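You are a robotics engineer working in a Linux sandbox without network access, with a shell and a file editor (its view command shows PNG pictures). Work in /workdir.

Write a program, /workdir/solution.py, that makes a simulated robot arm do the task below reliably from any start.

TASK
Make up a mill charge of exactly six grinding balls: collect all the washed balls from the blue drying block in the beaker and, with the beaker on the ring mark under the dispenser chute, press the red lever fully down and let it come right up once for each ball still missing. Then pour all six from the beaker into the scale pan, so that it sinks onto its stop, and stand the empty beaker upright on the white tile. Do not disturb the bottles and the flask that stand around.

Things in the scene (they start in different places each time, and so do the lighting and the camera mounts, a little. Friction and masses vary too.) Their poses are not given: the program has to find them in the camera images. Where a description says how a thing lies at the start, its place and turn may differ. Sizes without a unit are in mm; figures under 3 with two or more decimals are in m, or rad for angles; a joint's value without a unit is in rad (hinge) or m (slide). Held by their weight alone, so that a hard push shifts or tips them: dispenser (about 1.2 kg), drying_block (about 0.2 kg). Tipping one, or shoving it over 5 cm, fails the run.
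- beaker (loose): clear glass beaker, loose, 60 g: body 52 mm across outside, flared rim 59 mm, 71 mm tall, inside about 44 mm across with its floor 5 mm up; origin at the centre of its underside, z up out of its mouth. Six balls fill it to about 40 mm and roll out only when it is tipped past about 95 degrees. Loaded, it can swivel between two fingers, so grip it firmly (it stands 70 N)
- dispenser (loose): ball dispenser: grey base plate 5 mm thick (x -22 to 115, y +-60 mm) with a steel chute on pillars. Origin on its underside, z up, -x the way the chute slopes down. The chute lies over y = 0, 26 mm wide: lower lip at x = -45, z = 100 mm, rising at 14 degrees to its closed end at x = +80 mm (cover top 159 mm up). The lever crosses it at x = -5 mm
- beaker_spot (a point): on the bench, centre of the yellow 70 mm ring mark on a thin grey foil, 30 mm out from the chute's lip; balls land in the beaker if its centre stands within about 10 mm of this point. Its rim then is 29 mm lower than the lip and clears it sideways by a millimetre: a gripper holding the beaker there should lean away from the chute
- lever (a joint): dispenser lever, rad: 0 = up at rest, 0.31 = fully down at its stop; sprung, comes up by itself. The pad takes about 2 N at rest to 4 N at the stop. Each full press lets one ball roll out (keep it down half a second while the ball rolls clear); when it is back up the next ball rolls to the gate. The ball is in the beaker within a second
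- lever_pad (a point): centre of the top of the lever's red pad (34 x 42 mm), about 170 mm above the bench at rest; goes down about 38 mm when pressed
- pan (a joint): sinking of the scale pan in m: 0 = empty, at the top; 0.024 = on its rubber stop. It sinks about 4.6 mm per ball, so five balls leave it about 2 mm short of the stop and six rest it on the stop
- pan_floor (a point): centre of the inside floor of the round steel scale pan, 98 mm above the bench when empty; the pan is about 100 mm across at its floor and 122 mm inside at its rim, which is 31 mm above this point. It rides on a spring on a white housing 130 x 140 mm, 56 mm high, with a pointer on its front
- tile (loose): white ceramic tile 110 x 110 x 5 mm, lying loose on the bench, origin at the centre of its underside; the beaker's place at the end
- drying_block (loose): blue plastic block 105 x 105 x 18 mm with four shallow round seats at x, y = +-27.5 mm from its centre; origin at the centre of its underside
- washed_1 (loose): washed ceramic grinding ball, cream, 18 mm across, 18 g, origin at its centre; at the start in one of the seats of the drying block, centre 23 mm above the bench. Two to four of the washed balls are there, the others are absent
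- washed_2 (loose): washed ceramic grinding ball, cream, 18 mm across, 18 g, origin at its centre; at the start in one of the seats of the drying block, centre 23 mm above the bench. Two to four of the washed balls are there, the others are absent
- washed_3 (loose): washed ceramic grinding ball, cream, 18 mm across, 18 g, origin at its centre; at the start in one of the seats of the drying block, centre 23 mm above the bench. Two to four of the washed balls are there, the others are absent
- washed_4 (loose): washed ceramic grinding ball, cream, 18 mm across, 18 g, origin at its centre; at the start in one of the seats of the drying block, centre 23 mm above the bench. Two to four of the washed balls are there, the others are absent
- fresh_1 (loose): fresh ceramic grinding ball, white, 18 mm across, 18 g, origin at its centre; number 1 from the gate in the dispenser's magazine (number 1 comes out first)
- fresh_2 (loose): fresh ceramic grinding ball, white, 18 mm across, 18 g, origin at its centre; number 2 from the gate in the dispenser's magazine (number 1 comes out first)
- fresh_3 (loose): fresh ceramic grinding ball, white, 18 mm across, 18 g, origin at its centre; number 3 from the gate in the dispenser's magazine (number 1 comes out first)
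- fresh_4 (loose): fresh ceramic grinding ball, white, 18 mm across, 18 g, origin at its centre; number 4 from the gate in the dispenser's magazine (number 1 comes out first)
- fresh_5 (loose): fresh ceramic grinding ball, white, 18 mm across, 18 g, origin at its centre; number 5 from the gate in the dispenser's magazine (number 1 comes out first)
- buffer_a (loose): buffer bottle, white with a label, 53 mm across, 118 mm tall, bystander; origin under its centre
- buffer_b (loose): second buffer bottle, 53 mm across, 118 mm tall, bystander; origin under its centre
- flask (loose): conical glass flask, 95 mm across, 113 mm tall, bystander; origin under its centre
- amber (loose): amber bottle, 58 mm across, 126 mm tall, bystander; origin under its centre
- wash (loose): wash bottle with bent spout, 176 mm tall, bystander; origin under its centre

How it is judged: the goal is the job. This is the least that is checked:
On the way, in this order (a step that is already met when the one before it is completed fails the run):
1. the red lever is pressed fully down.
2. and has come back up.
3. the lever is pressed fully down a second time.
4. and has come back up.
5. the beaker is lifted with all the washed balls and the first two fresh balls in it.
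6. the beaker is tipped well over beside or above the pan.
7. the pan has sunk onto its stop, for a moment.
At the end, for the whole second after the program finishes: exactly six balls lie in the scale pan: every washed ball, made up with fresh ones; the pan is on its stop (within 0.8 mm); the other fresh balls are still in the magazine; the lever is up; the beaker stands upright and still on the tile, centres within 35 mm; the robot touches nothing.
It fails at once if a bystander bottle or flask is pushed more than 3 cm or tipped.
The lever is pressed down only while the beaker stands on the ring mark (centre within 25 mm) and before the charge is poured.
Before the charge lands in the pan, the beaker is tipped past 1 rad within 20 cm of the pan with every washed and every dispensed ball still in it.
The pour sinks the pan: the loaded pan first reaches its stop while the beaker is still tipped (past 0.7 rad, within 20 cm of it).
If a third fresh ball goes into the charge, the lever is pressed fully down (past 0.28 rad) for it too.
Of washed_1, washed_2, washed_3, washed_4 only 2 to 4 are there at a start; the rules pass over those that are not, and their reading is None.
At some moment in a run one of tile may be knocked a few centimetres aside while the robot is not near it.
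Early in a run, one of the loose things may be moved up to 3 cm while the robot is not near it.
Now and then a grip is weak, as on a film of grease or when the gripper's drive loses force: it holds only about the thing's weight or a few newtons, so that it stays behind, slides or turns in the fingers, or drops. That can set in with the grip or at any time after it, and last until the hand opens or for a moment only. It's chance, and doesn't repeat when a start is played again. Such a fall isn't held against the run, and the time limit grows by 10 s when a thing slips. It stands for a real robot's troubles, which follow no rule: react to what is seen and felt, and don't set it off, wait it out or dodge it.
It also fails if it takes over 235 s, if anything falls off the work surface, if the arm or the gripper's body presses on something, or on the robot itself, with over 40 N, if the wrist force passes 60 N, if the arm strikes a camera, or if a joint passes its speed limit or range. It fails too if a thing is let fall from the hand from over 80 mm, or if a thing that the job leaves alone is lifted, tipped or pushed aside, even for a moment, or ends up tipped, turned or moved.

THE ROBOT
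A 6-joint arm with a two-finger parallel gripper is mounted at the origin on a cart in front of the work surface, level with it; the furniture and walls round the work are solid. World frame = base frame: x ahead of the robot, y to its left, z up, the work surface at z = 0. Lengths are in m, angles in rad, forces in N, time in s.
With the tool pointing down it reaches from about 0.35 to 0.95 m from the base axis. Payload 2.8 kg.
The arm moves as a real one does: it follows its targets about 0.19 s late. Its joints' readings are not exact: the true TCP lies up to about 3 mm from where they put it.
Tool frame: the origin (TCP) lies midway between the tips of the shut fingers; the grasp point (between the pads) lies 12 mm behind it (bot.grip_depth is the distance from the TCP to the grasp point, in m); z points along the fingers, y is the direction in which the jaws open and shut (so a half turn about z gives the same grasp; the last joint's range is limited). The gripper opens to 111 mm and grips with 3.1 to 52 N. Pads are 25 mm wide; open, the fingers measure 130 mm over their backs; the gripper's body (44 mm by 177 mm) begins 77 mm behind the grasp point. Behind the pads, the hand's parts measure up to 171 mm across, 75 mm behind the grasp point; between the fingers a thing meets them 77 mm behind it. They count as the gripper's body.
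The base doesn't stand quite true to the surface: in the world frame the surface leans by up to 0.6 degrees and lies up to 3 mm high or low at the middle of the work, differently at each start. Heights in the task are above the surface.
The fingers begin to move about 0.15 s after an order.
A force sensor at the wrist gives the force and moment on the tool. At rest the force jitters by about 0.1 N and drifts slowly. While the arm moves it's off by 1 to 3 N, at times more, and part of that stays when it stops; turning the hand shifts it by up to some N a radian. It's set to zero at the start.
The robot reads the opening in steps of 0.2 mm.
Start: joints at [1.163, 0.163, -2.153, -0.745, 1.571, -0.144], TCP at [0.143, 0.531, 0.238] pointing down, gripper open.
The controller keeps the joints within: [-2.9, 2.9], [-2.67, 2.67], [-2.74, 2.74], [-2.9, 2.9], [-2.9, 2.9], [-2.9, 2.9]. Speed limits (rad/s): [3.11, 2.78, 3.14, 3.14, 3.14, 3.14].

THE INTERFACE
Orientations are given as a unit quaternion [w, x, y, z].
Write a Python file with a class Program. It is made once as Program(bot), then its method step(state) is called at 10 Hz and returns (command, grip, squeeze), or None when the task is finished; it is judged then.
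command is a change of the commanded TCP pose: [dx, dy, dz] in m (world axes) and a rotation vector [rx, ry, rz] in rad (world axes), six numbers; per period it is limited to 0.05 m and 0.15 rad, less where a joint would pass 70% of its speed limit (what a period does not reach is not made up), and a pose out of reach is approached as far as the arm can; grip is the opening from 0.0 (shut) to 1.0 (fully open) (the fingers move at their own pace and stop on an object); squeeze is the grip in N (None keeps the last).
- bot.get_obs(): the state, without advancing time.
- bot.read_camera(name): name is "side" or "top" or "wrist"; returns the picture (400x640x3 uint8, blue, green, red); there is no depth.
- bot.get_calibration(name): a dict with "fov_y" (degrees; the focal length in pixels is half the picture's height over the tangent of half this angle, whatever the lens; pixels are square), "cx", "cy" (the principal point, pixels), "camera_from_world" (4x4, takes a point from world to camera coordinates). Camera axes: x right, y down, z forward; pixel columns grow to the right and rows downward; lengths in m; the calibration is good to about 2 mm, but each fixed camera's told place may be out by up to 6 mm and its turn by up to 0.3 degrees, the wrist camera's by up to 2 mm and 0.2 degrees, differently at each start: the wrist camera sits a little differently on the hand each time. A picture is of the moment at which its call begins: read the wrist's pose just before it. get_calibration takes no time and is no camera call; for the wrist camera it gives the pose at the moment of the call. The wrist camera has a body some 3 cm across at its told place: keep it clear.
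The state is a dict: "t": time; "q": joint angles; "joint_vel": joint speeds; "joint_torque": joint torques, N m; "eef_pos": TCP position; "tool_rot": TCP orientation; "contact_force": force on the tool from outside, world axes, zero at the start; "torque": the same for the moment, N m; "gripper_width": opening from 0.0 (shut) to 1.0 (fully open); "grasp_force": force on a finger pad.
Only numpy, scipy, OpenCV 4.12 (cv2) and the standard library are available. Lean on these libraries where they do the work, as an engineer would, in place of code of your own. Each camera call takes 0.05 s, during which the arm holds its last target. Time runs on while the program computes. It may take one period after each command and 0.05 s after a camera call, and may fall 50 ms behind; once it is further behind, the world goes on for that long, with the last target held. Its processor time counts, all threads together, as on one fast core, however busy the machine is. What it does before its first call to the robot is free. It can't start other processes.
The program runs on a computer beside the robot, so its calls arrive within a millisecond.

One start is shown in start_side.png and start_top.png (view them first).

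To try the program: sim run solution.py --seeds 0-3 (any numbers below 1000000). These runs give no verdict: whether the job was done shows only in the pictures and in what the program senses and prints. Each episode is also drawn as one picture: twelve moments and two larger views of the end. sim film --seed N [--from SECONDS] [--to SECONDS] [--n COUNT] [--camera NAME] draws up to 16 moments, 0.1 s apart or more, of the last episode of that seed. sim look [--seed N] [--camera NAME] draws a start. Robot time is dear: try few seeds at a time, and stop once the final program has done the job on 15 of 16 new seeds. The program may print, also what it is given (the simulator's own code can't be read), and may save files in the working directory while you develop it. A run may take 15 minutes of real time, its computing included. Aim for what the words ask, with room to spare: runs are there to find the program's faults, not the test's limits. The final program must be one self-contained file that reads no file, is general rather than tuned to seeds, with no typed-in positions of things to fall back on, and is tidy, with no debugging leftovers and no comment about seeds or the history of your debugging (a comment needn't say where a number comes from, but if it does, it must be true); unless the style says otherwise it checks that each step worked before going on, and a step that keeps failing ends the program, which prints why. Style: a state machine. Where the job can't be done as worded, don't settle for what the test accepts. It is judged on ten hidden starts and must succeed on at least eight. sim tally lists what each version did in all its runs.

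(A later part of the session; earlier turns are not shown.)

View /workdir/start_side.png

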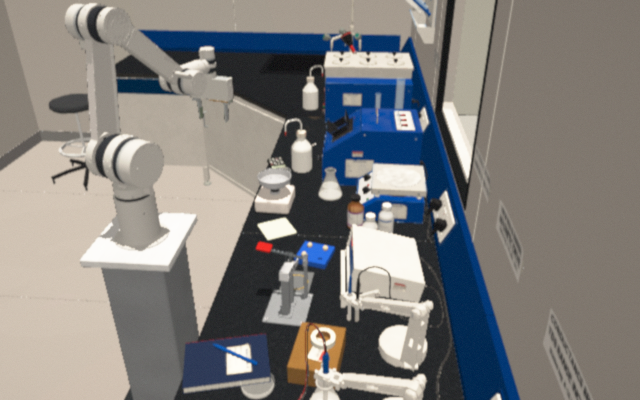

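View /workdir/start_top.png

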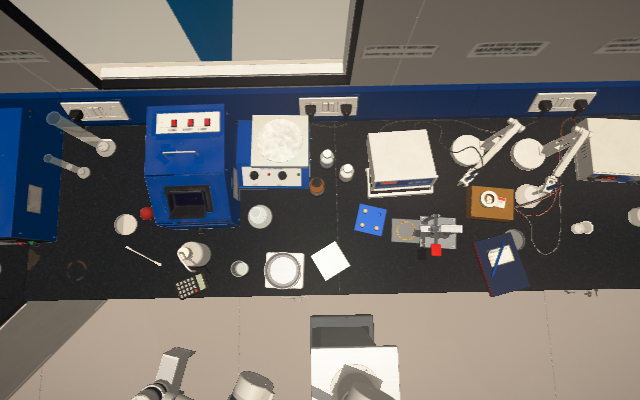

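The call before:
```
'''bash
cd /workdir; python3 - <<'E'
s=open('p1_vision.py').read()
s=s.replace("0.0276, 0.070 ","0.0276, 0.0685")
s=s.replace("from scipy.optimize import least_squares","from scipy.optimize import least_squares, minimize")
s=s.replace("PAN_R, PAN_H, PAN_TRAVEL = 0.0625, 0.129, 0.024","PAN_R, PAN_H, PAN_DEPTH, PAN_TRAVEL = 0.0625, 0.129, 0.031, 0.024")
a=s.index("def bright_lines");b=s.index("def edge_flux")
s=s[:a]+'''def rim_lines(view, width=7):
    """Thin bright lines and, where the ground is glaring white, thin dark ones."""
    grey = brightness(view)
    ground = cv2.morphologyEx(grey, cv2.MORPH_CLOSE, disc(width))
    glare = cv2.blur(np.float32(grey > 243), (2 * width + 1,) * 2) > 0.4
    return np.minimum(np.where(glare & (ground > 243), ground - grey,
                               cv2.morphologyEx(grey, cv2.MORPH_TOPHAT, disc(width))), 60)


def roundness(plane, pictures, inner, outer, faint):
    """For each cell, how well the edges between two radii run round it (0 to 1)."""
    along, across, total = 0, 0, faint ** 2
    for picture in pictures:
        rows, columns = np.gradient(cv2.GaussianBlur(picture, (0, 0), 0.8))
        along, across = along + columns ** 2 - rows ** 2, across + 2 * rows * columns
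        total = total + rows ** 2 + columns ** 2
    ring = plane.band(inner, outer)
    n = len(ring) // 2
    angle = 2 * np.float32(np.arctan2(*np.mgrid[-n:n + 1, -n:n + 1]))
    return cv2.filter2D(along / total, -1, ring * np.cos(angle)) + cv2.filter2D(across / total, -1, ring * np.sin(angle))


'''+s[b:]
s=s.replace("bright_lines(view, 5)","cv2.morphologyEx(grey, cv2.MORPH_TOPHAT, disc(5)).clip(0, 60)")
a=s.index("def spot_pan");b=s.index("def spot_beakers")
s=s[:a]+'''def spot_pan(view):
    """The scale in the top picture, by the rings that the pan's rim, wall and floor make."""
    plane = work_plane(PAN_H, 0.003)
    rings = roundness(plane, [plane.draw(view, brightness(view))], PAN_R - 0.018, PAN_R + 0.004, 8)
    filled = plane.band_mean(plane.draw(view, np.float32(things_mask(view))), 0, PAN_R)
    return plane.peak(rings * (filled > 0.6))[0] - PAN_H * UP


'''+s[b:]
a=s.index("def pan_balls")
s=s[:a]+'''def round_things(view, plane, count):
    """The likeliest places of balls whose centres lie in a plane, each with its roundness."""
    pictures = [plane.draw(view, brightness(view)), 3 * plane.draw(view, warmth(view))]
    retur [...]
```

    """The places of the elbow and the two wrist joints, and whether the arm takes the pose with ease."""
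    x, y, z = pose.axes.T
    wrist = pose.pos - HAND * z
    turn = bearing(wrist) - np.arcsin(min(WRIST_SIDE / np.hypot(*wrist[:2]), 1))
    out, side = heading(turn), heading(turn + np.pi / 2)
    pitch = np.arctan2(-z[2], z @ out)
    link = np.sin(pitch) * out + np.cos(pitch) * UP
    joint = wrist - WRIST_LINK * link
    ahead, above = joint @ out, joint[2] - SHOULDER_H
    span = np.hypot(ahead, above)
    rise = np.arctan2(above, ahead) + np.arccos(
        min((UPPER_ARM ** 2 + span ** 2 - FOREARM ** 2) / (2 * UPPER_ARM * span), 1))
    elbow = SHOULDER_H * UP + UPPER_ARM * (np.cos(rise) * out + np.sin(rise) * UP)
    roll = np.arctan2(y @ link, x @ link)
    easy = (0.21 < span < 0.72 and ahead > 0.17 and joint[2] > 0.085 and abs(z @ side) < 0.95
            and abs(roll) < 2.7 and 0.9 < pitch < 2.6)
    return elbow, joint, wrist, easy


def hand_spheres(opening, hold):
    """Rows of x, y, z, radius in the tool frame that cover the hand, its camera and its load."""
    rows = [(x, side * (opening / 2 + r), z, r) for side in (-1, 1) for x in (-0.008, 0.008)
            for z, r in ((-0.005, 0.005), (-0.03, 0.006), (-0.055, 0.008), (-0.075, 0.010))]
    rows += [(0, y, z, 0.027) for y in np.linspace(-0.07, 0.07, 7) for z in (-0.108, -0.14)]
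    rows += [(0, 0, z, 0.04) for z in (-0.19, -0.23, -0.27)] + [(*EYE, 0.022)]
    if hold:
        rows += [(*hold.point(ahead, up) + [0, side, 0], 0.012)
                 for ahead, side, _ in circle(TCP, 0.016, 8) for up in (0.01, 0.036, 0.061)]
    return np.array(rows)


class Scene:
    """Where the things are, and how far the robot would be from them."""
    SMALL, TALL, FURNITURE = 0.13, 0.18, 0.33   # heights allowed for clutter of growing footprint

    def __init__(self):
        self.pan = self.housing = self.mark = self.block = self.tile = self.beaker = None
        self.grid = work_plane(0.0)
        self.bench = None       # the part of the grid that is bench
        self.things = None      # the clutter's pixels in the top picture
        self.clutter = []       # (height, map of the distance to the clutter of that height)

    def solids(self, ignore=()):
        groups = {"pan": [Solid(self.pan, PAN_H, radius=PAN_R + 0.002), self.housing],
                  "dispenser": dispenser_solids(self.mark),
                  "block": [self.block, replace(self.block, height=BALL_Z + BALL_R, size=(0.073, 0.073))],
                  "tile": [self.tile],
                  "beaker": [] if self.beaker is None else [Solid(self.beaker, BEAKER_H, radius=RIM_R)]}
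        return [solid for name, group in groups.items() if name not in ignore for solid in group]

    def known_pixels(self, view, ignore=()):
        foil = Solid(self.mark.pos, 0.0, (0.12, 0.10), self.mark.yaw)
        return view.silhouette([solid.outline() for solid in [foil] + self.solids(ignore)])

    def map_bench(self, view):
        """The bench is the large dark area, and everything behind its front edge."""
        dark = cv2.morphologyEx(self.grid.draw(view, 1 - things_mask(view)), cv2.MORPH_OPEN, disc(5))
        outlines, _ = cv2.findContours(dark, cv2.RETR_EXTERNAL, cv2.CHAIN_APPROX_SIMPLE)
        hull = cv2.fillConvexPoly(np.zeros_like(dark), cv2.convexHull(max(outlines, key=cv2.contourArea)), 1)
        self.bench = cv2.erode(np.maximum.accumulate(hull, axis=1), disc(7))

    def map_clutter(self, view, hidden):
        """Map whatever else stands on the bench; where the arm hides it, the last look counts."""
        seen = things_mask(view) if self.things is None else np.where(hidden, self.things, things_mask(view))
        self.things = seen & (1 - cv2.dilate(self.known_pixels(view), disc(7)))
        taken = cv2.morphologyEx(self.grid.draw(view, self.things) & self.bench, cv2.MORPH_OPEN, disc(3))
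        taken = np.uint8(ndimage.binary_fill_holes(cv2.morphologyEx(taken, cv2.MORPH_CLOSE, disc(3))))

        def wider_than(mask, width):
            _, labels, stats, _ = cv2.connectedComponentsWithStats(mask)
            return mask * (stats[:, 2:4].max(1) * self.grid.step > width)[labels]
        layers = ((self.SMALL, wider_than(taken, 0.034)),
                  (self.TALL, wider_than(cv2.morphologyEx(taken, cv2.MORPH_OPEN, disc(11)), 0.11)),
                  (self.FURNITURE, cv2.morphologyEx(taken, cv2.MORPH_OPEN, disc(57))))
        self.clutter = [(height, self.grid.step * (cv2.distanceTransform(1 - mask, cv2.DIST_L2, 5)
                                                   - cv2.distanceTransform(mask, cv2.DIST_L2, 5)))
                        for height, mask in layers]

    def gap(self, points, ignore=()):
        gaps = [solid.gap(points) for solid in self.solids(ignore)]
        gaps += [np.maximum(self.grid.lookup(distance, points), points[..., 2] - height)
                 for height, distance in self.clutter]
        return np.min(gaps, axis=0)

    def clearance(self, poses, opening, hold=None, ignore=()):
        """The least gap between the robot and the things over some poses; -1 if one is out of reach."""
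        spheres = hand_spheres(opening, hold)
        points = []
        for pose in poses:
            _, joint, wrist, easy = arm_for(pose)
            if not easy or pose.at(EYE)[2] < 0.04:
                return -1.0
            points.append(np.vstack([pose.at(spheres[:, :3]), np.linspace(joint, wrist, 5)]))
        radii = np.r_[spheres[:, 3], 0.06, [0.04] * 4]
        return (self.gap(np.array(points), ignore) - radii).min()

    def roomiest(self, options, yaw, opening, hold=None, ignore=(), enough=0.025):
        """Of some options (lists of poses), the one with most room, and that room; a turn from yaw costs a little."""
        def effort(poses):
            return 0.004 * abs(poses[0].yaw - yaw)
        best, best_value, best_room = None, -np.inf, -1.0
        for poses in sorted(options, key=effort):
            if enough - effort(poses) <= best_value:
                break
            room = self.clearance(poses, opening, hold, ignore)
            value = min(room, enough) - effort(poses)
            if value > best_value:
                best, best_value, best_room = poses, value, room
        return best, best_room

    def route(self, start, goal, opening, hold=None):
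        """Waypoints up, across and down: the lowest crossing that has room, or else the roomiest.
        Where the arm cannot turn a leaning hand, it is straightened for the turn."""
        pivot = hold.base if hold else TCP
        best, best_room = None, -0.03
        for straighten in (False, True):
            for z in np.arange(min(start.pos[2], goal.pos[2]), 0.34, 0.015):
                first, last = (pose.raised(max(z - pose.pos[2], 0)) for pose in (start, goal))
                way = [first, replace(first, lean=0.0), replace(last, lean=0.0), last] if straighten else [first, last]
                room = self.clearance([p for a, b in zip(way, way[1:]) for p in a.steps_to(b, pivot)], opening, hold)
                if room > best_room:
                    room = min(room, self.clearance(start.steps_to(first)[1:], opening, hold) + 0.018)
                if room > best_room + 0.002:
                    best, best_room = way + [goal], room
                if room > 0.018:
                    return best or way + [goal]
        return best

    def standing_place(self, things):
        """The place at the mark with most room for the beaker from some low things, and that room."""
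        places = np.vstack([self.mark.pos] + [circle(self.mark.pos, r, 16) for r in (0.002, 0.004)])
        room = np.min([thing.flat_gap(places) for thing in things], axis=0) - BEAKER_R
        best = np.argmax(np.minimum(room, 0.008) - 0.1 * np.linalg.norm(places - self.mark.pos, axis=1))
        return places[best], room[best]

    def free_places(self, near):
        """Places where the beaker can stand on the bare bench or on the tile, nearest first."""
        places = self.grid.points()[::4, ::4][cv2.erode(self.bench, disc(17))[::4, ::4] > 0]
        places = places[(self.gap(places + 0.003 * UP) > RIM_R + 0.015) & (self.mark.flat_gap(places) > 0.04)]
        places = np.vstack([places, self.tile.pos + TILE_H * UP])
        return places[np.argsort(np.linalg.norm(places - near, axis=1))]
E
sed -i 's/^from dataclasses import dataclass, replace/from dataclasses import dataclass, replace\nfrom functools import cached_property/; s/from collections import Counter, namedtuple/from collections import Counter/' p1_vision.py
cat > p3_prog.py <<'E'


# ---------------------------------------------------------------- the state machine

PERIOD = 0.1
FIRM, GENTLE = 50.0, 20.0
BEAKER_OPENING, BALL_OPENING = 0.078, 0.036
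POUR_TILT = np.radians(115)
CARRY_HOLDS = [Hold.at_height(0.045, lean) for lean in (0.3, 0.5)]
POUR_HOLDS = [Hold.at_height(0.043, lean) for lean in (0.84, 0.73)]   # the hand ends up as far over the other way
TRIES = 4


class Setback(Exception):
    """A step did not work; resume is the state to go on from (by default the same one)."""

    def __init__(self, why, resume=None):
        super().__init__(why)
        self.resume = resume


class Program:
    """Each state is a generator that yields one command per period and returns the next state.

    survey > inspect_dispenser > inspect_mark (> clear_mark) > take_beaker > stand_on_mark > check_beaker,
    from there pick_ball > drop_ball or press_lever, and back, until the charge is made up,
    then take_beaker > pour > check_pan > stand_on_tile > check_tile.
    After a slip: rescue_beaker, find_beaker or find_ball.
    """

    def __init__(self, bot):
        self.bot = bot
        self.obs = bot.get_obs()
        self.target = self.measured_pose()
        self.opening, self.squeeze = OPENING, GENTLE
        self.hand_calibration = self.calibrate_in_hand()
        self.top_correction = np.zeros(3)
        self.scene = Scene()
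        self.errand = self.stand_on_mark    # what the beaker is to be picked up for
        self.hold = None                    # how it sits in the hand, while it does
        self.watched_at = 0.0
        self.washed = None                  # how many washed balls there are
        self.balls_in = 0
        self.contents = None                # the last look into the beaker
        self.ball_sent = None               # where a ball that is not yet accounted for was last known to be
        self.block_top = None               # as felt by the fingers
        self.shoved = 0.0                   # how far the block has been pushed
        self.machine = self.run()

    def step(self, state):
        self.obs = state
        return next(self.machine, None)

    def run(self):
        state, setbacks = self.survey, Counter()
        while state:
            self.report(state.__name__)
            try:
                state = yield from state()
            except Setback as setback:
                key = str(setback), self.errand, self.balls_in
                setbacks[key] += 1
                if setbacks[key] >= TRIES:
                    self.report(f"giving up after {TRIES} tries: {setback}")
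                    return
                self.report(f"setback: {setback}")
                state = setback.resume or state
        self.report("done: six balls in the pan, beaker on the tile")

    def report(self, text):
        print(f"{self.obs['t']:6.1f} s  {text}")

    # ------------------------------------------------------------ moving

    def tool_axes(self):
        return Rotation.from_quat(self.obs["tool_rot"], scalar_first=True).as_matrix()

    def measured_pose(self):
        axes = self.tool_axes()
        return Pose.placing(TCP, np.array(self.obs["eef_pos"]), bearing(axes[:, 1]) + np.pi / 2,
                            np.arctan2(axes[2, 0], -axes[2, 2]))

    @property
    def width(self):
        return self.obs["gripper_width"] * OPENING

    @property
    def force(self):
        return np.array(self.obs["contact_force"])

    def command(self, pose):
        turn = Rotation.from_matrix(pose.axes @ self.target.axes.T).as_rotvec()
        change, self.target = np.r_[pose.pos - self.target.pos, turn], pose
        yield change, self.opening / OPENING, self.squeeze

    def follow(self, poses, watch=None):
        """One pose per period, backing off from an unexpected contact; watch may raise a Setback."""
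        limit = max(16, np.linalg.norm(self.force) + 5)
        for pose in poses:
            yield from self.command(pose)
            if np.linalg.norm(self.force) > limit:
                yield from self.command(self.measured_pose().shifted(0.008 * self.force / np.linalg.norm(self.force)))
                yield from self.wait(0.5)
                raise Setback("bumped into something")
            if watch:
                watch()

    def wait(self, seconds):
        for _ in range(round(seconds / PERIOD)):
            yield from self.command(self.target)

    def move(self, goal, speed=0.38, spin=1.2, watch=None):
        """A smooth straight move."""
        start, pivot = self.target, self.hold.base if self.hold else TCP
        length = np.linalg.norm(goal.at(pivot) - start.at(pivot))
        angle = np.hypot(goal.yaw - start.yaw, goal.lean - start.lean)
        duration = max(1.5 * length / speed, 1.5 * angle / spin, np.sqrt(5 * length), np.sqrt(1.5 * angle))
        if duration > 0.03:
            shares = np.linspace(0, 1, int(duration / PERIOD) + 2)[1:]
            yield from self.follow((start.toward(goal, u * u * (3 - 2 * u), pivot) for u in shares), watch)

    def travel(self, goal, speed=0.38, watch=None):
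        route = self.scene.route(self.target, goal, max(self.opening, self.width), self.hold)
        if route is None:
            raise Setback("no way there for the arm")
        for pose in route:
            yield from self.move(pose, speed, watch=watch)

    def settle(self):
        """Wait for the arm to catch up, and make up whatever the controller has dropped."""
        yield from self.wait(0.4)
        goal, here = self.target, self.measured_pose()
        if np.linalg.norm(goal.pos - here.pos) > 0.004 and np.linalg.norm(self.force) < 4:
            self.target = here
            yield from self.move(goal, 0.1)
            yield from self.wait(0.4)

    def touch(self, direction, reach, keep=1.0):
        """Creep until something resists, then ease off to a light force. Returns the TCP's place, or None."""
        start, rest = self.target, self.force
        for distance in np.arange(0.0008, reach, 0.0008):
            yield from self.command(start.shifted(distance * direction))
            if (rest - self.force) @ direction > 3.0:
                break
        else:
            return None
        contact = np.array(self.obs["eef_pos"])
        touching = start.shifted((contact - start.pos) @ direction * direction)
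        for back in np.arange(0.001, 0.006, 0.0005):
            yield from self.command(touching.shifted(-back * direction))
            if (rest - self.force) @ direction < keep:
                break
        yield from self.command(touching)
        return contact

    def grip(self, opening, squeeze=None):
        """Set the jaws and wait until they have stopped."""
        self.opening, self.squeeze = opening, squeeze or self.squeeze
        yield from self.wait(0.3)
        for _ in range(15):
            before = self.width
            yield from self.wait(PERIOD)
            if abs(self.width - before) < 0.0005:
                break

    def choose(self, options, opening, hold=None, ignore=(), enough=0.025):
        poses, room = self.scene.roomiest(options, self.target.yaw, opening, hold, ignore, enough)
        self.report(f"room {room*1000:.0f} yaw {poses[0].yaw:.2f} lean {poses[0].lean:.2f}") #DEV
        if room < -0.02:
            raise Setback("no room for the hand")
        return poses

    def yaws_at(self, place):
        """The yaws to try for the beaker at a place: at the mark the hand has to lean away from the chute."""
        mark = self.scene.mark
        if flat_distance(place, mark.pos) < 0.03:
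            return mark.yaw + np.linspace(-0.6, 0.6, 9)
        return np.r_[self.target.yaw, YAWS]

    # ------------------------------------------------------------ looking

    def calibrate_in_hand(self):
        """The wrist camera's calibration with the tool frame for its world."""
        calibration, tool = self.bot.get_calibration("wrist"), np.eye(4)
        tool[:3, :3], tool[:3, 3] = self.tool_axes(), self.obs["eef_pos"]
        return dict(calibration, camera_from_world=np.array(calibration["camera_from_world"]) @ tool)

    def view(self, name):
        calibration = self.bot.get_calibration(name)
        return View(calibration, self.bot.read_camera(name), self.top_correction * (name == "top"))

    def look_from(self, pose):
        yield from self.travel(pose, *((0.25, self.watch_beaker) if self.hold else ()))
        yield from self.settle()
        return self.view("wrist")

    def look_down_on(self, point, lowest):
        """Bring the wrist camera straight above a point, as low as there is room for."""
        for height in np.arange(lowest, 0.47, 0.04):
            options = [[Pose.placing(EYE, point + height * UP, yaw)] for yaw in np.r_[self.target.yaw, YAWS]]
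            poses, room = self.scene.roomiest(options, self.target.yaw, max(self.opening, self.width), self.hold)
            if room > 0.015:
                break
        return (yield from self.look_from(poses[0]))

    def arm_pixels(self, view):
        pose = self.measured_pose()
        chain = [SHOULDER_H * UP, *arm_for(pose)[:3]]
        outlines = [np.vstack([circle(a, 0.11, 12), circle(b, 0.11, 12)]) for a, b in zip(chain, chain[1:])]
        return view.silhouette(outlines + [np.vstack([circle(pose.pos, 0.09, 12), circle(chain[-1], 0.13, 12)])])

    def refresh(self):
        """Follow, with the top camera, whatever has been moved since the last look."""
        scene, view = self.scene, self.view("top")
        hidden = self.arm_pixels(view)
        for name, feature in (("block", blueness), ("tile", whiteness)):
            old = getattr(scene, name)
            new, match = match_box(view, feature(view), old.size, old.height, old.pos)
            in_sight = not view.sample(hidden, new.outline()).any()
            if in_sight and match > 0.75 and flat_distance(new.pos, old.pos) > 0.012:
                self.report(f"the {name} has moved")
                setattr(scene, name, replace(new, pos=new.pos + old.pos[2] * UP))
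        pad = scene.mark.at(*PAD_FROM_MARK, PAD_H)
        for patch in red_patches(view):
            if 0.014 < flat_distance(patch, pad) < 0.05 and not view.sample(hidden, circle(patch, 0.03)).any():
                self.report("the dispenser has moved")
                scene.mark = replace(scene.mark, pos=scene.mark.pos + (patch - pad) * [1, 1, 0])
        scene.map_clutter(view, hidden)

    def measure_block(self, view):
        scene = self.scene
        top, sides, yaw = measure_patch(view, blueness(view), scene.block.pos + BLOCK_H * UP, 0.12)
        self.report(f"block {top} {sides}") #DEV
        if np.abs(sides - BLOCK_SIZE).max() > 0.008:
            scene.block = replace(scene.block, pos=top - BLOCK_H * UP)
            raise Setback("the drying block is not seen whole")
        scene.block = replace(scene.block, pos=view.rescale(top, BLOCK_SIZE / sides.mean()) - BLOCK_H * UP, yaw=yaw)

    def measure_tile(self, view):
        old = self.scene.tile
        tile, match = match_box(view, whiteness(view), old.size, TILE_H, old.pos, 0.002)
        self.report(f"tile {tile.pos} {match:.2f}") #DEV
        if match < 0.5:
            raise Setback("the tile is not seen")
        self.scene.tile = tile

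    def measure_ring(self, view, reach):
        """Bring the mark up to date, if enough of its ring shows."""
        mark = self.scene.mark
        ring, seen = fit_circle(view, yellowness(view), mark.pos, RING_R, reach, 10)
        self.report(f"ring {ring} {seen:.2f}") #DEV
        found = seen > 0.25 and abs(ring[2] - mark.pos[2]) < 0.012
        if found:
            self.scene.mark = replace(mark, pos=ring)
        return found

    def measure_beaker(self, view, reach):
        """Bring the standing beaker's place up to date, if its rim shows level and at its height."""
        rim, seen = fit_circle(view, rim_lines(view), self.scene.beaker + RIM_LINE_Z * UP, RIM_LINE_R, reach, 8)
        self.report(f"beaker {rim} {seen:.2f}") #DEV
        found = seen > 0.55 and abs(rim[2] - RIM_LINE_Z) < 0.018
        if found:
            self.scene.beaker = rim - RIM_LINE_Z * UP
        return found

    def measure_pan(self, view, guess):
        rim, seen = fit_circle(view, rim_lines(view, 9), guess, PAN_R, 0.03, 10)
        self.report(f"pan {rim} {seen:.2f}") #DEV
        if seen < 0.3:
            raise Setback("the scale pan is not seen")
        return rim

    def measure_hold(self):
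        """Bring the hold up to date; True if the beaker has moved in the fingers."""
        def moved(hold):
            shift = hold.point(0, RIM_LINE_Z) - self.hold.point(0, RIM_LINE_Z)
            return np.linalg.norm(shift) > 0.007 or abs(hold.lean - self.hold.lean) > 0.25
        self.watched_at = self.obs["t"]
        beaker = HeldBeaker(View(self.hand_calibration, self.view("wrist").image))
        hold, match = beaker.near(self.hold)
        if match < 26 or moved(hold):
            other, other_match = beaker.anywhere(hold)
            self.report(f"hold {hold} {match:.0f} / {other} {other_match:.0f}") #DEV
            if other_match > match + 4:
                hold, match = other, other_match
        if match > 22 and moved(hold):
            self.hold = hold
            return True
        return False

    def feel_beaker(self):
        if self.width < 2 * BEAKER_R - 0.01:
            self.scene.beaker, self.hold = self.measured_pose().at(GRASP) * [1, 1, 0], None
            raise Setback("the beaker has slipped out of the fingers", self.find_beaker)

    def watch_beaker(self):
        self.feel_beaker()
        if self.obs["grasp_force"] < FIRM / 3:
            raise Setback("the grip on the beaker is weak", self.rescue_beaker)
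        if self.obs["t"] > self.watched_at + 0.6 and self.measure_hold():
            raise Setback("the beaker has moved in the fingers", self.rescue_beaker)

    def holds_ball(self):
        return abs(self.width - 2 * BALL_R) < 0.004

    def watch_ball(self):
        self.ball_sent = self.measured_pose().pos
        if not self.holds_ball():
            raise Setback("the ball has dropped", self.check_beaker)

    # ------------------------------------------------------------ getting to know the bench

    def survey(self):
        """Find everything in the top picture, whose error is taken out by a close look at the pan."""
        scene, home = self.scene, self.target
        calibration, image = self.bot.get_calibration("top"), self.bot.read_camera("top")
        rough = spot_pan(View(calibration, image))
        yield from self.move(Pose.placing(EYE, rough + 0.41 * UP, bearing(rough) - 0.9))
        yield from self.settle()
        try:
            scene.pan = self.measure_pan(self.view("wrist"), rough + PAN_H * UP) - PAN_H * UP
            self.top_correction = (scene.pan - rough) * [1, 1, 0]
            view = View(calibration, image, self.top_correction)
            scene.housing, _ = match_box(view, whiteness(view), HOUSING_SIZE, HOUSING_H, scene.pan)
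            scene.block, block_match = match_box(view, blueness(view), (BLOCK_SIZE,) * 2, BLOCK_H)
            not_block = 1 - view.silhouette([scene.block.outline()])
            scene.tile, tile_match = match_box(view, whiteness(view) * not_block, (TILE_SIZE,) * 2, TILE_H)
            scene.mark = spot_mark(view)
            if scene.mark is None or min(block_match, tile_match) < 0.6:
                raise Setback("the dispenser, the drying block or the tile is not found")
        except Setback:
            yield from self.move(home)
            yield from self.settle()
            raise
        scene.beaker = spot_beakers(view, 1 - scene.known_pixels(view))[0]
        scene.map_bench(view)
        scene.map_clutter(view, None)
        return self.inspect_dispenser

    def inspect_dispenser(self):
        """Measure the ring mark and the lever's pad, which between them give the dispenser's pose."""
        scene = self.scene
        view = yield from self.look_from(Pose.placing(EYE, scene.mark.at(-0.005, -0.03, 0.40), scene.mark.yaw, 0.3))
        found = self.measure_ring(view, 0.045)
        pad, _, _ = measure_patch(view, redness(view), scene.mark.at(*PAD_FROM_MARK, PAD_H), 0.07)
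        if not found or abs(flat_distance(pad, scene.mark.pos) - np.linalg.norm(PAD_FROM_MARK)) > 0.01:
            raise Setback("the ring mark and the lever are not seen")
        scene.mark = replace(scene.mark, yaw=wrap(bearing(pad - scene.mark.pos) - bearing(PAD_FROM_MARK)))
        self.refresh()
        return self.inspect_mark

    def mark_is_clear(self, room=0.003):
        return self.scene.standing_place((self.scene.block, self.scene.tile))[1] > room

    def inspect_mark(self):
        """See whether the drying block or the tile lies where the beaker has to stand."""
        scene = self.scene
        if scene.block.flat_gap(scene.mark.pos) < BEAKER_R + 0.045:
            self.measure_block((yield from self.look_down_on(scene.block.pos, 0.34)))
        if scene.tile.flat_gap(scene.mark.pos) < BEAKER_R + 0.045:
            self.measure_tile((yield from self.look_down_on(scene.tile.pos, 0.38)))
        self.report(f"place room {scene.standing_place((scene.block, scene.tile))}") #DEV
        if not self.mark_is_clear():
            raise Setback("something lies on the ring mark", self.clear_mark)
        return self.take_beaker

    def plan_push(self, name):
        """The best way to push a thing off the mark: the pose to start from, the direction and the length."""
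        scene, thing, low = self.scene, getattr(self.scene, name), ("block", "tile")
        pushes = []
        for way in (heading(thing.yaw + side * np.pi / 2) for side in range(4)):
            lengths = np.arange(0.002, 0.045 - self.shoved if name == "block" else 0.08, 0.001)
            length = next((d for d in lengths
                           if scene.standing_place([replace(thing, pos=thing.pos + d * way)])[1] > 0.007), None)
            if length is None:
                continue
            face = thing.pos - thing.size[0] / 2 * way + 0.005 * UP
            options = [[Pose.placing(TCP, face - d * way, bearing(way) + turn * np.pi / 2, lean) for d in (0.024, -length)]
                       for turn in range(4) for lean in (0, 0.2, -0.2, 0.35, -0.35)]
            poses, room = scene.roomiest(options, self.target.yaw, 0.0, ignore=low, enough=0.015)
            ahead = scene.gap(replace(thing, pos=thing.pos + length * way).outline() + 0.006 * UP, low).min()
            pushes.append((3 * min(room, 0.01) + 3 * min(ahead, 0) - length, poses[0], way, length))
        self.report(f"push {[(round(p[0],3),p[1].yaw,p[1].lean,p[2],p[3]) for p in pushes]}") #DEV
        if not pushes:
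            raise Setback(f"the {name} cannot be pushed off the ring mark")
        return max(pushes, key=lambda push: push[0])[1:]

    def clear_mark(self):
        """Push the block or the tile off the mark with the shut fingers, no further than it takes."""
        scene = self.scene
        name = min(("block", "tile"), key=lambda n: getattr(scene, n).flat_gap(scene.mark.pos))
        thing = getattr(scene, name)
        start, way, length = self.plan_push(name)
        self.opening = 0.0
        yield from self.travel(start.raised(0.02).withdrawn(0.03))
        yield from self.move(start.raised(0.02))
        yield from self.move(start.raised(0.007), 0.1)
        yield from self.settle()
        if (yield from self.touch(-UP, 0.025)) is None:
            raise Setback("the fingers did not find the bench")
        yield from self.move(self.target.raised(0.0015 if name == "tile" else 0.004))
        corners = self.target.at(np.array([(x, y, 0) for x in (-0.0125, 0.0125) for y in (-0.004, 0.004)]))
        tip, fingers = corners[np.argmax(corners @ way)], self.target.axes[:, 2]
        overhang = max(fingers @ way / fingers[2], 0) * max(thing.pos[2] + thing.height - tip[2], 0)
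        gap = (thing.pos - tip) @ way - thing.size[0] / 2 - overhang
        setattr(scene, name, replace(thing, pos=thing.pos + length * way))
        self.shoved += length * (name == "block")
        yield from self.move(self.target.shifted((gap + length) * way), 0.04)
        yield from self.wait(0.3)
        yield from self.move(self.target.shifted(-0.005 * way))
        yield from self.move(self.target.raised(0.02).withdrawn(0.03))
        return self.inspect_mark

    # ------------------------------------------------------------ handling the beaker

    def take_beaker(self):
        """Look at the standing beaker, grasp it as its errand needs, and lift it."""
        scene = self.scene
        self.opening = BEAKER_OPENING
        self.refresh()
        on_mark = flat_distance(scene.beaker, scene.mark.pos) < 0.03
        view = yield from (self.look_into_beaker() if on_mark else self.look_down_on(scene.beaker, 0.34))
        if not self.measure_beaker(view, 0.045):
            raise Setback("the beaker is not where it was", self.find_beaker)
        self.refresh()
        if self.errand == self.stand_on_mark and not self.mark_is_clear(0.0):
            raise Setback("something has come onto the ring mark", self.inspect_mark)

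        place, best = scene.beaker, None
        for hold in POUR_HOLDS if self.errand == self.pour else CARRY_HOLDS:
            options = [hold.lifting(place, yaw, scene.mark) for yaw in self.yaws_at(place)]
            lift, room = scene.roomiest(options, self.target.yaw, BEAKER_OPENING, ignore=("beaker", "tile"))
            self.report(f"grasp room {room*1000:.0f} yaw {lift[0].yaw:.2f}") #DEV
            if best is None or min(room, 0.015) > best[2] + 0.003:
                best = hold, lift, room
        hold, lift, room = best
        if room < -0.02:
            raise Setback("no room to grasp the beaker")
        grasp = hold.pose(place, lift[0].yaw)
        yield from self.travel(grasp.withdrawn(0.065) if on_mark else grasp.raised(0.06))
        yield from self.move(grasp, 0.1)
        yield from self.settle()
        yield from self.grip(0.0, FIRM)
        self.report(f"width {self.width:.4f} f {self.obs['grasp_force']:.0f}") #DEV
        if abs(self.width - 2 * BEAKER_R) > 0.006:
            yield from self.let_go()
            raise Setback("the fingers did not close on the beaker")
        self.hold, scene.beaker = hold, None
        try:
            yield from self.move(lift[0], 0.1, watch=self.watch_beaker)
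            yield from self.follow([lift[0]] * 2, self.watch_beaker)
            for pose in lift[1:]:
                yield from self.move(pose, 0.1, 0.5, self.watch_beaker)
        except Setback as setback:
            raise Setback(str(setback), setback.resume or self.rescue_beaker)
        return self.errand

    def let_go(self):
        yield from self.grip(BEAKER_OPENING)
        self.hold = None
        yield from self.move(self.target.withdrawn(0.065), 0.15)

    def set_down(self):
        """Lower the beaker until it stands, and let go of it."""
        yield from self.settle()
        self.feel_beaker()
        bottom = self.target.at(self.hold.base)
        contact = yield from self.touch(-UP, max(bottom[2], 0) + 0.012)
        self.report(f"down {self.measured_pose().at(self.hold.base)} {contact}") #DEV
        self.scene.beaker = bottom * [1, 1, 0]
        yield from self.let_go()

    def rescue_beaker(self):
        """Stand a slipping beaker down at the nearest free place, to be grasped afresh."""
        scene = self.scene
        for _ in range(3):
            yield from self.wait(0.2)
            self.feel_beaker()
            self.measure_hold()
            bottom, tilt = self.target.at(self.hold.base), self.hold.lean - self.target.lean
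            self.report(f"rescue {bottom} tilt {tilt:.2f} w {self.width:.4f} f {self.obs['grasp_force']:.0f}") #DEV
            if abs(tilt) < 0.25:
                break
            lowest = self.target.at(self.hold.point(0, BEAKER_H / 2)) - 0.035 * UP
            yield from self.move(self.hold.pose(lowest, self.target.yaw), 0.1, 0.8, self.feel_beaker)
        if bottom[2] > 0.025:
            hold = replace(self.hold, lean=self.target.lean) if abs(tilt) < 0.25 else self.hold
            for place in scene.free_places(bottom)[:40:2]:
                options = [hold.lifting(place, yaw, scene.mark) for yaw in self.yaws_at(place)]
                (low, high), room = scene.roomiest(options, self.target.yaw, BEAKER_OPENING, ignore=("tile",), enough=0.01)
                if room > 0.005:
                    break
            else:
                raise Setback("no free place for the beaker")
            yield from self.travel(high, 0.25, self.feel_beaker)
            yield from self.move(low, 0.1, watch=self.feel_beaker)
        yield from self.set_down()
        return self.take_beaker

    def find_beaker(self):
        """Look for a beaker that is not where it was thought to be: close by, then in the top picture."""
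        scene = self.scene
        yield from self.grip(BEAKER_OPENING)
        last, scene.beaker = scene.beaker, None
        yield from self.move(self.target.withdrawn(0.04), 0.15)
        view = yield from self.look_down_on(last, 0.42)
        scene.beaker = last
        if self.measure_beaker(view, 0.1):
            return self.take_beaker
        yield from self.travel(self.home)
        view = self.view("top")
        for guess in spot_beakers(view, 1 - scene.known_pixels(view, ("beaker", "tile"))):
            scene.beaker = guess
            if self.measure_beaker((yield from self.look_down_on(guess, 0.42)), 0.04):
                return self.take_beaker
        raise Setback("no standing beaker is found")

    def stand_on_mark(self):
        scene = self.scene

        def way_in():
            place, _ = scene.standing_place((scene.block, scene.tile))
            options = [self.hold.lifting(place, yaw, scene.mark) for yaw in self.yaws_at(place)]
            return self.choose(options, BEAKER_OPENING, ignore=("tile",), enough=0.02)[::-1]
        view = yield from self.look_from(way_in()[0].shifted(-0.03 * heading(scene.mark.yaw)))
        before = scene.mark
        if self.measure_ring(view, 0.04) and flat_distance(scene.mark.pos, before.pos) < 0.005:
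            scene.mark = before
        outside, *inside = way_in()
        yield from self.move(outside, 0.1, watch=self.watch_beaker)
        for pose in inside:
            yield from self.move(pose, 0.08, 0.5, self.feel_beaker)
        yield from self.set_down()
        self.contents = None
        return self.check_beaker

    # ------------------------------------------------------------ making up the charge

    def look_into_beaker(self):
        mark = self.scene.mark
        return (yield from self.look_from(Pose.placing(EYE, mark.at(-0.012, 0, 0.31), mark.yaw)))

    def check_beaker(self):
        """See that the beaker stands on the mark and has got the ball last sent; decide what it needs next."""
        scene = self.scene
        view = yield from self.look_into_beaker()
        if not self.measure_beaker(view, 0.04):
            raise Setback("the beaker is not seen on the mark", self.find_beaker)
        before, self.contents = self.contents, beaker_contents(view, scene.beaker)
        self.report(f"off {scene.beaker - scene.mark.pos} change {before is not None and contents_change(before, self.contents)}") #DEV
        if self.ball_sent is not None:
            if before is None or contents_change(before, self.contents) < 0.3:
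                return self.find_ball
            self.balls_in, self.ball_sent = self.balls_in + 1, None
            self.report(f"{self.balls_in} in the beaker")
        if self.balls_in == CHARGE:
            self.errand = self.pour
            return self.take_beaker
        if flat_distance(scene.beaker, scene.mark.pos) > 0.009:
            raise Setback("the beaker stands off the mark", self.take_beaker)
        return self.pick_ball if self.washed is None or self.balls_in < self.washed else self.press_lever

    def look_at_block(self):
        scene = self.scene
        self.opening = BALL_OPENING
        self.refresh()
        view = yield from self.look_down_on(scene.block.pos, 0.30)
        self.measure_block(view)
        return seated_balls(view, scene.block)

    def pick_ball(self):
        """Take a washed ball from its seat, the fingertips just clear of the block."""
        scene = self.scene
        balls = yield from self.look_at_block()
        self.report(f"balls {balls}") #DEV
        if self.washed is None and len(balls) >= 2:
            self.washed = len(balls)
        if self.washed is None:
            raise Setback("the washed balls are not seen")
        if len(balls) < self.washed - self.balls_in:
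            self.ball_sent = scene.block.pos
            raise Setback("a washed ball is missing from the block", self.find_ball)
        self.washed = self.balls_in + len(balls)
        ball = min(balls, key=lambda b: flat_distance(b, scene.beaker))
        options = [[Pose.placing(TCP, ball + up * UP, yaw) for up in (0, 0.03)] for yaw in np.r_[self.target.yaw, YAWS]]
        low, high = self.choose(options, BALL_OPENING, ignore=("block", "tile"), enough=0.02)
        yield from self.travel(high)
        if self.block_top is None:
            self.block_top = yield from self.feel_ground(low)
        yield from self.move(low.raised(self.block_top + 0.0015 - low.pos[2]), 0.08)
        yield from self.lift_ball(self.pick_ball)
        return self.drop_ball

    def feel_ground(self, pose):
        """The TCP's height when the fingers touch what lies under a pose."""
        yield from self.move(pose, 0.1)
        yield from self.settle()
        contact = yield from self.touch(-UP, 0.022)
        self.report(f"ground {contact} {pose.pos}") #DEV
        if contact is None:
            raise Setback("the fingers found nothing under the ball")
        return contact[2]

    def lift_ball(self, again):
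        """Close on the ball and lift it a little; with a weak grip it is put back."""
        low = self.target
        yield from self.wait(0.3)
        yield from self.grip(0.0, GENTLE)
        self.report(f"width {self.width:.4f} f {self.obs['grasp_force']:.0f}") #DEV
        yield from self.move(low.raised(0.008), 0.1)
        yield from self.wait(0.3)
        if self.holds_ball() and self.obs["grasp_force"] > GENTLE / 3:
            yield from self.move(low.raised(0.03), 0.1)
            return
        if self.holds_ball():
            yield from self.move(low, 0.1)
            yield from self.wait(0.3)
        yield from self.grip(BALL_OPENING)
        yield from self.move(low.raised(0.03), 0.1)
        raise Setback("the grip on the ball did not hold", again)

    def drop_ball(self):
        """Let the ball go in the beaker's mouth, the hand leaning away from the chute."""
        scene = self.scene
        mouth = scene.beaker + (BEAKER_H + 0.001) * UP
        options = [[Pose.placing(TCP, mouth + up * UP, scene.mark.yaw + turn, 0.2 * np.cos(turn)) for up in (0, 0.022)]
                   for turn in YAWS]
        low, high = self.choose(options, 0.025, ignore=("beaker",), enough=0.018)
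        yield from self.travel(high, 0.2, self.watch_ball)
        yield from self.move(low, 0.1)
        yield from self.wait(0.3)
        yield from self.grip(0.025)
        self.ball_sent = mouth
        yield from self.move(high, 0.15)
        return self.check_beaker

    def find_ball(self):
        """Look for a ball that has gone astray, outward from where it was last known to be, and pick it up."""
        scene = self.scene
        seated = yield from self.look_at_block()
        if seated and len(seated) >= self.washed - self.balls_in:
            self.ball_sent = None
            return self.pick_ball
        self.opening = OPENING
        ball = yield from self.search_ball(seated)
        if ball is None:
            raise Setback("a ball is neither in the beaker nor anywhere in sight")
        self.ball_sent = ball
        ground = max([0.0] + [s.height for s in scene.solids() if s.flat_gap(ball) < 0 and s.height < 0.02])
        ball = ball * [1, 1, 0] + (scene.mark.pos[2] + ground + BALL_R) * UP
        options = [[Pose.placing(np.array([x, 0, -0.002]), ball + up * UP, yaw, lean) for up in (0.002, 0.035)]
                   for lean in (0, 0.35, -0.35) for x in (0, 0.007, -0.007) for yaw in YAWS]
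        low, high = self.choose(options, 0.032, ignore=("block",) * bool(ground), enough=0.004)
        self.opening = 0.032
        yield from self.travel(high)
        ground = yield from self.feel_ground(low)
        yield from self.move(self.target.raised(0.002))
        yield from self.lift_ball(self.find_ball)
        return self.drop_ball

    def search_ball(self, seated):
        scene, last = self.scene, self.ball_sent * [1, 1, 0]

        def strays(view, centre, reach):
            return [p for p in loose_balls(view, centre, reach)
                    if scene.grid.lookup(scene.bench, p[None])[0] and scene.gap(p[None] + 0.022 * UP)[0] > -0.004
                    and all(flat_distance(p, b) > 0.014 for b in seated) and flat_distance(p, scene.beaker) > RIM_R]
        places = [last] + sorted((np.array([x, y, 0]) for x in (0.45, 0.65) for y in (-0.35, -0.1, 0.15, 0.4)),
                                 key=lambda p: flat_distance(p, last))
        for place in places:
            view = yield from self.look_down_on(place, 0.46)
            for guess in strays(view, place, 0.3)[:3]:
                confirmed = strays((yield from self.look_down_on(guess * [1, 1, 0], 0.34)), guess, 0.04)
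                self.report(f"stray {guess} {confirmed}") #DEV
                if confirmed:
                    return confirmed[0]
        return None

    def press_lever(self):
        """Press the pad to its stop, square to the sloping chute, and see it come right up again."""
        scene = self.scene
        pad = scene.mark.at(*PAD_FROM_MARK, PAD_H)
        on_pad = Pose.placing(TCP, pad, scene.mark.yaw, np.radians(14))
        down, above = on_pad.axes[:, 2], on_pad.withdrawn(0.018)

        def pad_seen(view):
            return measure_patch(view, redness(view), pad, 0.04)[0]
        self.opening = 0.0
        at_rest = pad_seen((yield from self.look_from(above)))
        try:
            yield from self.move(on_pad.withdrawn(0.011 - PAD_TRAVEL), 0.06)
        except Setback as setback:
            self.report(f"early stop: {setback}")
        yield from self.wait(0.3)
        stop = yield from self.touch(down, 0.025, keep=8.0)
        yield from self.wait(0.8)
        self.report(f"press {stop is not None and (stop - pad) @ down} {self.force} {at_rest - pad}") #DEV
        yield from self.move(above, 0.08)
        yield from self.settle()
        if stop is None or (stop - pad) @ down < PAD_TRAVEL - 0.012:
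            raise Setback("the lever did not reach its stop", self.inspect_dispenser)
        self.ball_sent = scene.mark.pos
        for _ in range(TRIES):
            if flat_distance(pad_seen(self.view("wrist")), at_rest) < 0.004:
                return self.check_beaker
            yield from self.wait(0.5)
        raise Setback("the lever has not come up", self.check_beaker)

    # ------------------------------------------------------------ pouring and putting away

    def pour(self):
        scene, hold = self.scene, self.hold
        options = [[hold.pouring(scene.pan, yaw, tilt) for tilt in (0.0, 0.5, 1.0, 1.3, 1.6, POUR_TILT)] for yaw in YAWS]
        start, *_ = self.choose(options, 2 * BEAKER_R, hold, ignore=("pan",), enough=0.035)
        yield from self.travel(start, 0.22, self.watch_beaker)
        tilts = np.r_[np.arange(0, 1.35, 0.06), np.arange(1.35, POUR_TILT, 0.025), [POUR_TILT] * 15,
                      np.arange(POUR_TILT, hold.lean, -0.07)]
        yield from self.follow((hold.pouring(scene.pan, start.yaw, tilt) for tilt in tilts), self.watch_beaker)
        return self.check_pan

    def check_pan(self):
        """Count the balls in the pan and measure how far it has sunk."""
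        scene = self.scene
        view = yield from self.look_down_on(scene.pan, 0.41)
        rim = self.measure_pan(view, scene.pan + (PAN_H - PAN_TRAVEL) * UP)
        count, sunk = count_in_pan(view, rim), scene.pan[2] + PAN_H - rim[2]
        self.report(f"{count} balls seen in the pan, which has sunk {1000 * sunk:.1f} mm")
        if not (count == CHARGE and sunk > PAN_TRAVEL - 0.004 or count == CHARGE - 1 and sunk > PAN_TRAVEL - 0.0008):
            raise Setback("the pan has not got the whole charge", self.pour)
        self.errand = self.stand_on_tile
        return self.stand_on_tile

    def stand_on_tile(self):
        scene = self.scene
        self.refresh()
        self.measure_tile((yield from self.look_down_on(scene.tile.pos, 0.38)))
        self.refresh()
        centre = scene.tile.pos * [1, 1, 0] + (scene.pan[2] + TILE_H + 0.003) * UP
        for places in ([centre], circle(centre, 0.014, 8)):
            options = [[self.hold.pose(place + up * UP, yaw) for up in (0.007, 0.045)]
                       for place in places for yaw in self.yaws_at(place)]
            if scene.roomiest(options, self.target.yaw, BEAKER_OPENING, ignore=("tile",))[1] > 0.01:
                break
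        low, high = self.choose(options, BEAKER_OPENING, ignore=("tile",), enough=0.02)
        yield from self.travel(high, 0.25, self.watch_beaker)
        yield from self.move(low, 0.1, watch=self.feel_beaker)
        yield from self.set_down()
        return self.check_tile

    def check_tile(self):
        """See, from the side and from above, that the beaker stands upright in the middle of the tile."""
        scene = self.scene
        yield from self.settle()
        upright = self.measure_beaker(self.view("wrist"), 0.02)
        view = yield from self.look_down_on(scene.tile.pos, 0.34)
        self.measure_tile(view)
        if not (self.measure_beaker(view, 0.02) or upright):
            raise Setback("the beaker is not seen standing on the tile", self.find_beaker)
        self.report(f"the beaker stands {1000 * flat_distance(scene.beaker, scene.tile.pos):.0f} mm from the tile's centre")
        if flat_distance(scene.beaker, scene.tile.pos) > 0.025:
            raise Setback("the beaker stands off the tile's centre", self.take_beaker)
        return None
E
sed -i 's/        self.target = self.measured_pose()\n//; s/^        self.target = self.measured_pose()$/        self.target = self.home = self.measured_pose()/; s/scene, home = self.scene, self.target/scene = self.scene/; s/self.move(home)/self.move(self.home)/' p3_prog.py
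python3 - <<'E'
s=open('/workdir/devtail.py').read()
s=s.replace("im=v.image","im=cv2.imencode('.png' if name=='wrist' and not s.hold else '.jpg', v.image)[1]").replace("tuple(s.hold)","(s.hold.base, s.hold.lean)")
s=s.replace("        if EXTRA and s.hold and s.n % 8 == 0: s.view('wrist')\n","")
s=s.replace("        if r is None or s.n % 400 == 0 and False:\n            pickle.dump((s.log, s.shots, s.msgs), open('/workdir/d/run_%d.pkl' % (time.time()*1000), 'wb'))","        if r is None or s.n % 500 == 0:\n            pickle.dump((s.log, s.shots, s.msgs), open('/workdir/d/run_%s.pkl' % s.id, 'wb'))")
s=s.replace("s.name = ''","s.name = ''; s.id = '%d' % (time.time()*1000); print('id', s.id)")
open('/workdir/devtail.py','w').write(s)
s=open('/workdir/L.py').read()
s=s.replace("def load(i=-1): return pickle.load(open(sorted(glob.glob('/workdir/d/run_*'))[i],'rb'))","""def load(i=-1):
    r=pickle.load(open(glob.glob('/workdir/d/run_*%s.pkl'%i)[0] if isinstance(i,str) else sorted(glob.glob('/workdir/d/run_*'))[i],'rb'))
    for s in r[1]:
        if s['im'].ndim<3: s['im']=cv2.imdecode(s['im'],1)
    return r""")
open('/workdir/L.py','w').write(s)
E
sh mk.sh; cat > t6.py <<'E'
from L import *
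exec(open('full.py').read())
log,shots=pickle.load(open(sorted(glob.glob('d/probe*'))[0],'rb'))
cal=shots[0][1]
for s in range(60):
    v=View(cal,cv2.imread(f'tops/{s}.png')); S=Scene()
    S.pan=spot_pan(v)
    S.housing,hs=match_box(v,whiteness(v),HOUSING_SIZE,HOUSING_H,S.pan)
    S.mark=spot_mark(v)
    S.block,bs=match_box(v,blueness(v),(BLOCK_SIZE,)*2,BLOCK_H)
    S.tile,ts=match_box(v,whiteness(v)*(1-v.silhouette([S.block.outline()])),(TILE_SIZE,)*2,TILE_H)
    S.beaker=spot_beakers(v,1-S.known_pixels(v))[0]; S.map_bench(v); S.map_clutter(v,None)
    print(s,np.round([hs,bs,ts],2),S.tile.pos[:2],S.beaker[:2],len(S.free_places(S.pan)),end=' | ' if s%2==0 else '\n')
E
python3 t6.py
```

```text
0 [0.86 0.91 0.91] [0.43  0.048] [0.444 0.476] 399 | 1 [0.87 0.89 0.9 ] [0.522 0.036] [0.528 0.356] 446
2 [0.84 0.91 0.91] [0.538 0.056] [0.512 0.386] 382 | 3 [0.86 0.9  0.88] [ 0.45  -0.076] [0.55  0.472] 402
4 [0.88 0.91 0.9 ] [0.45  0.028] [0.538 0.324] 458 | 5 [0.87 0.9  0.88] [ 0.446 -0.088] [0.532 0.418] 375
6 [0.87 0.91 0.9 ] [0.502 0.064] [0.64  0.338] 408 | 7 [0.87 0.9  0.91] [0.486 0.044] [0.418 0.424] 404
8 [0.88 0.9  0.91] [ 0.462 -0.004] [0.436 0.354] 434 | 9 [0.86 0.9  0.91] [0.458 0.108] [0.428 0.33 ] 403
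10 [0.88 0.91 0.91] [ 0.554 -0.068] [0.452 0.462] 319 | 11 [0.86 0.91 0.91] [ 0.47  -0.016] [0.406 0.398] 366
12 [0.86 0.9  0.91] [ 0.498 -0.032] [0.424 0.388] 368 | 13 [0.77 0.91 0.83] [0.598 0.06 ] [0.58  0.312] 510
14 [0.87 0.9  0.91] [0.558 0.14 ] [0.416 0.462] 434 | 15 [0.86 0.91 0.9 ] [0.442 0.112] [0.454 0.422] 449
16 [0.88 0.9  0.91] [0.49  0.108] [0.59  0.338] 411 | 17 [0.83 0.9  0.88] [0.47 0.  ] [0.488 0.31 ] 443
18 [0.87 0.91 0.91] [0.45  0.064] [0.45  0.276] 425 | 19 [0.86 0.9  0.91] [0.494 0.136] [0.528 0.472] 398
20 [0.88 0.91 0.91] [0.446 0.068] [0.548 0.43 ] 441 | 21 [0.87 0.9  0.9 ] [0.418 0.088] [0.41  0.416] 448
22 [0.85 0.89 0.89] [0.47 0.  ] [0.458 0.374] 379 | 23 [0.59 0.9  0.87] [0.446 0.14 ] [0.468 0.502] 471
24 [0.88 0.91 0.91] [0.474 0.06 ] [0.492 0.432] 416 | 25 [0.56 0.9  0.9 ] [ 0.458 -0.04 ] [0.51  0.452] 433
26 [0.87 0.91 0.9 ] [ 0.438 -0.06 ] [0.518 0.338] 377 | 27 [0.88 0.91 0.9 ] [0.482 0.056] [0.542 0.352] 391
28 [0.88 0.91 0.91] [0.518 0.02 ] [0.456 0.388] 394 | 29 [0.88 0.9  0.91] [0.418 0.132] [0.594 0.3  ] 374
30 [0.84 0.9  0.91] [ 0.446 -0.06 ] [0.464 0.438] 384 | 31 [0.86 0.91 0.91] [0.474 0.04 ] [0.434 0.404] 372
32 [0.89 0.9  0.91] [ 0.546 -0.036] [0.5   0.404] 396 | 33 [0.89 0.91 0.91] [ 0.43  -0.116] [0.508 0.426] 400
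34 [0.83 0.91 0.9 ] [ 0.466 -0.004] [0.508 0.48 ] 470 | 35 [0.84 0.91 0.9 ] [0.442 0.064] [0.572 0.36 ] 493
36 [0.84 0.91 0.91] [0.442 0.012] [0.456 0.376] 460 | 37 [0.87 0.9  0.87] [ 0.47  -0.052] [0.422 0.3  ] 407
38 [0.86 0.91 0.9 ] [0.442 0.064] [0.464 0.284] 512 | 39 [0.87 0.91 0.91] [ 0.582 -0.044] [0.548 0.42 ] 389
40 [0.86 0.9  0.9 ] [0.434 0.04 ] [0.512 0.41 ] 407 | 41 [0.86 0.9  0.9 ] [0.534 0.1  ] [0.394 0.414] 436
42 [0.85 0.9  0.9 ] [0.454 0.096] [0.6   0.328] 414 | 43 [0.88 0.91 0.91] [ 0.498 -0.064] [0.416 0.282] 386
44 [0.87 0.91 0.91] [ 0.474 -0.068] [0.524 0.456] 399 | 45 [0.57 0.91 0.88] [0.566 0.12 ] [0.58 0.31] 377
46 [0.87 0.9  0.9 ] [ 0.562 -0.068] [0.438 0.438] 409 | 47 [0.87 0.9  0.91] [0.534 0.02 ] [0.53  0.338] 404
48 [0.86 0.91 0.91] [ 0.47 -0.12] [0.466 0.334] 403 | 49 [0.87 0.9  0.91] [0.45 0.12] [0.422 0.4  ] 415
50 [0.87 0.9  0.91] [ 0.486 -0.032] [0.464 0.39 ] 380 | 51 [0.87 0.9  0.91] [0.506 0.02 ] [0.532 0.44 ] 394
52 [0.88 0.91 0.89] [ 0.498 -0.08 ] [0.434 0.338] 399 | 53 [0.88 0.9  0.91] [ 0.462 -0.012] [0.45  0.354] 446
54 [0.86 0.9  0.88] [0.462 0.06 ] [0.5   0.454] 487 | 55 [0.77 0.9  0.81] [ 0.498 -0.024] [0.448 0.324] 421
56 [0.87 0.9  0.9 ] [ 0.45  -0.032] [0.424 0.482] 398 | 57 [0.86 0.9  0.91] [0.422 0.108] [0.396 0.458] 445
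58 [0.87 0.91 0.9 ] [0.546 0.14 ] [0.538 0.528] 431 | 59 [0.88 0.91 0.9 ] [ 0.442 -0.096] [0.566 0.376] 420
```

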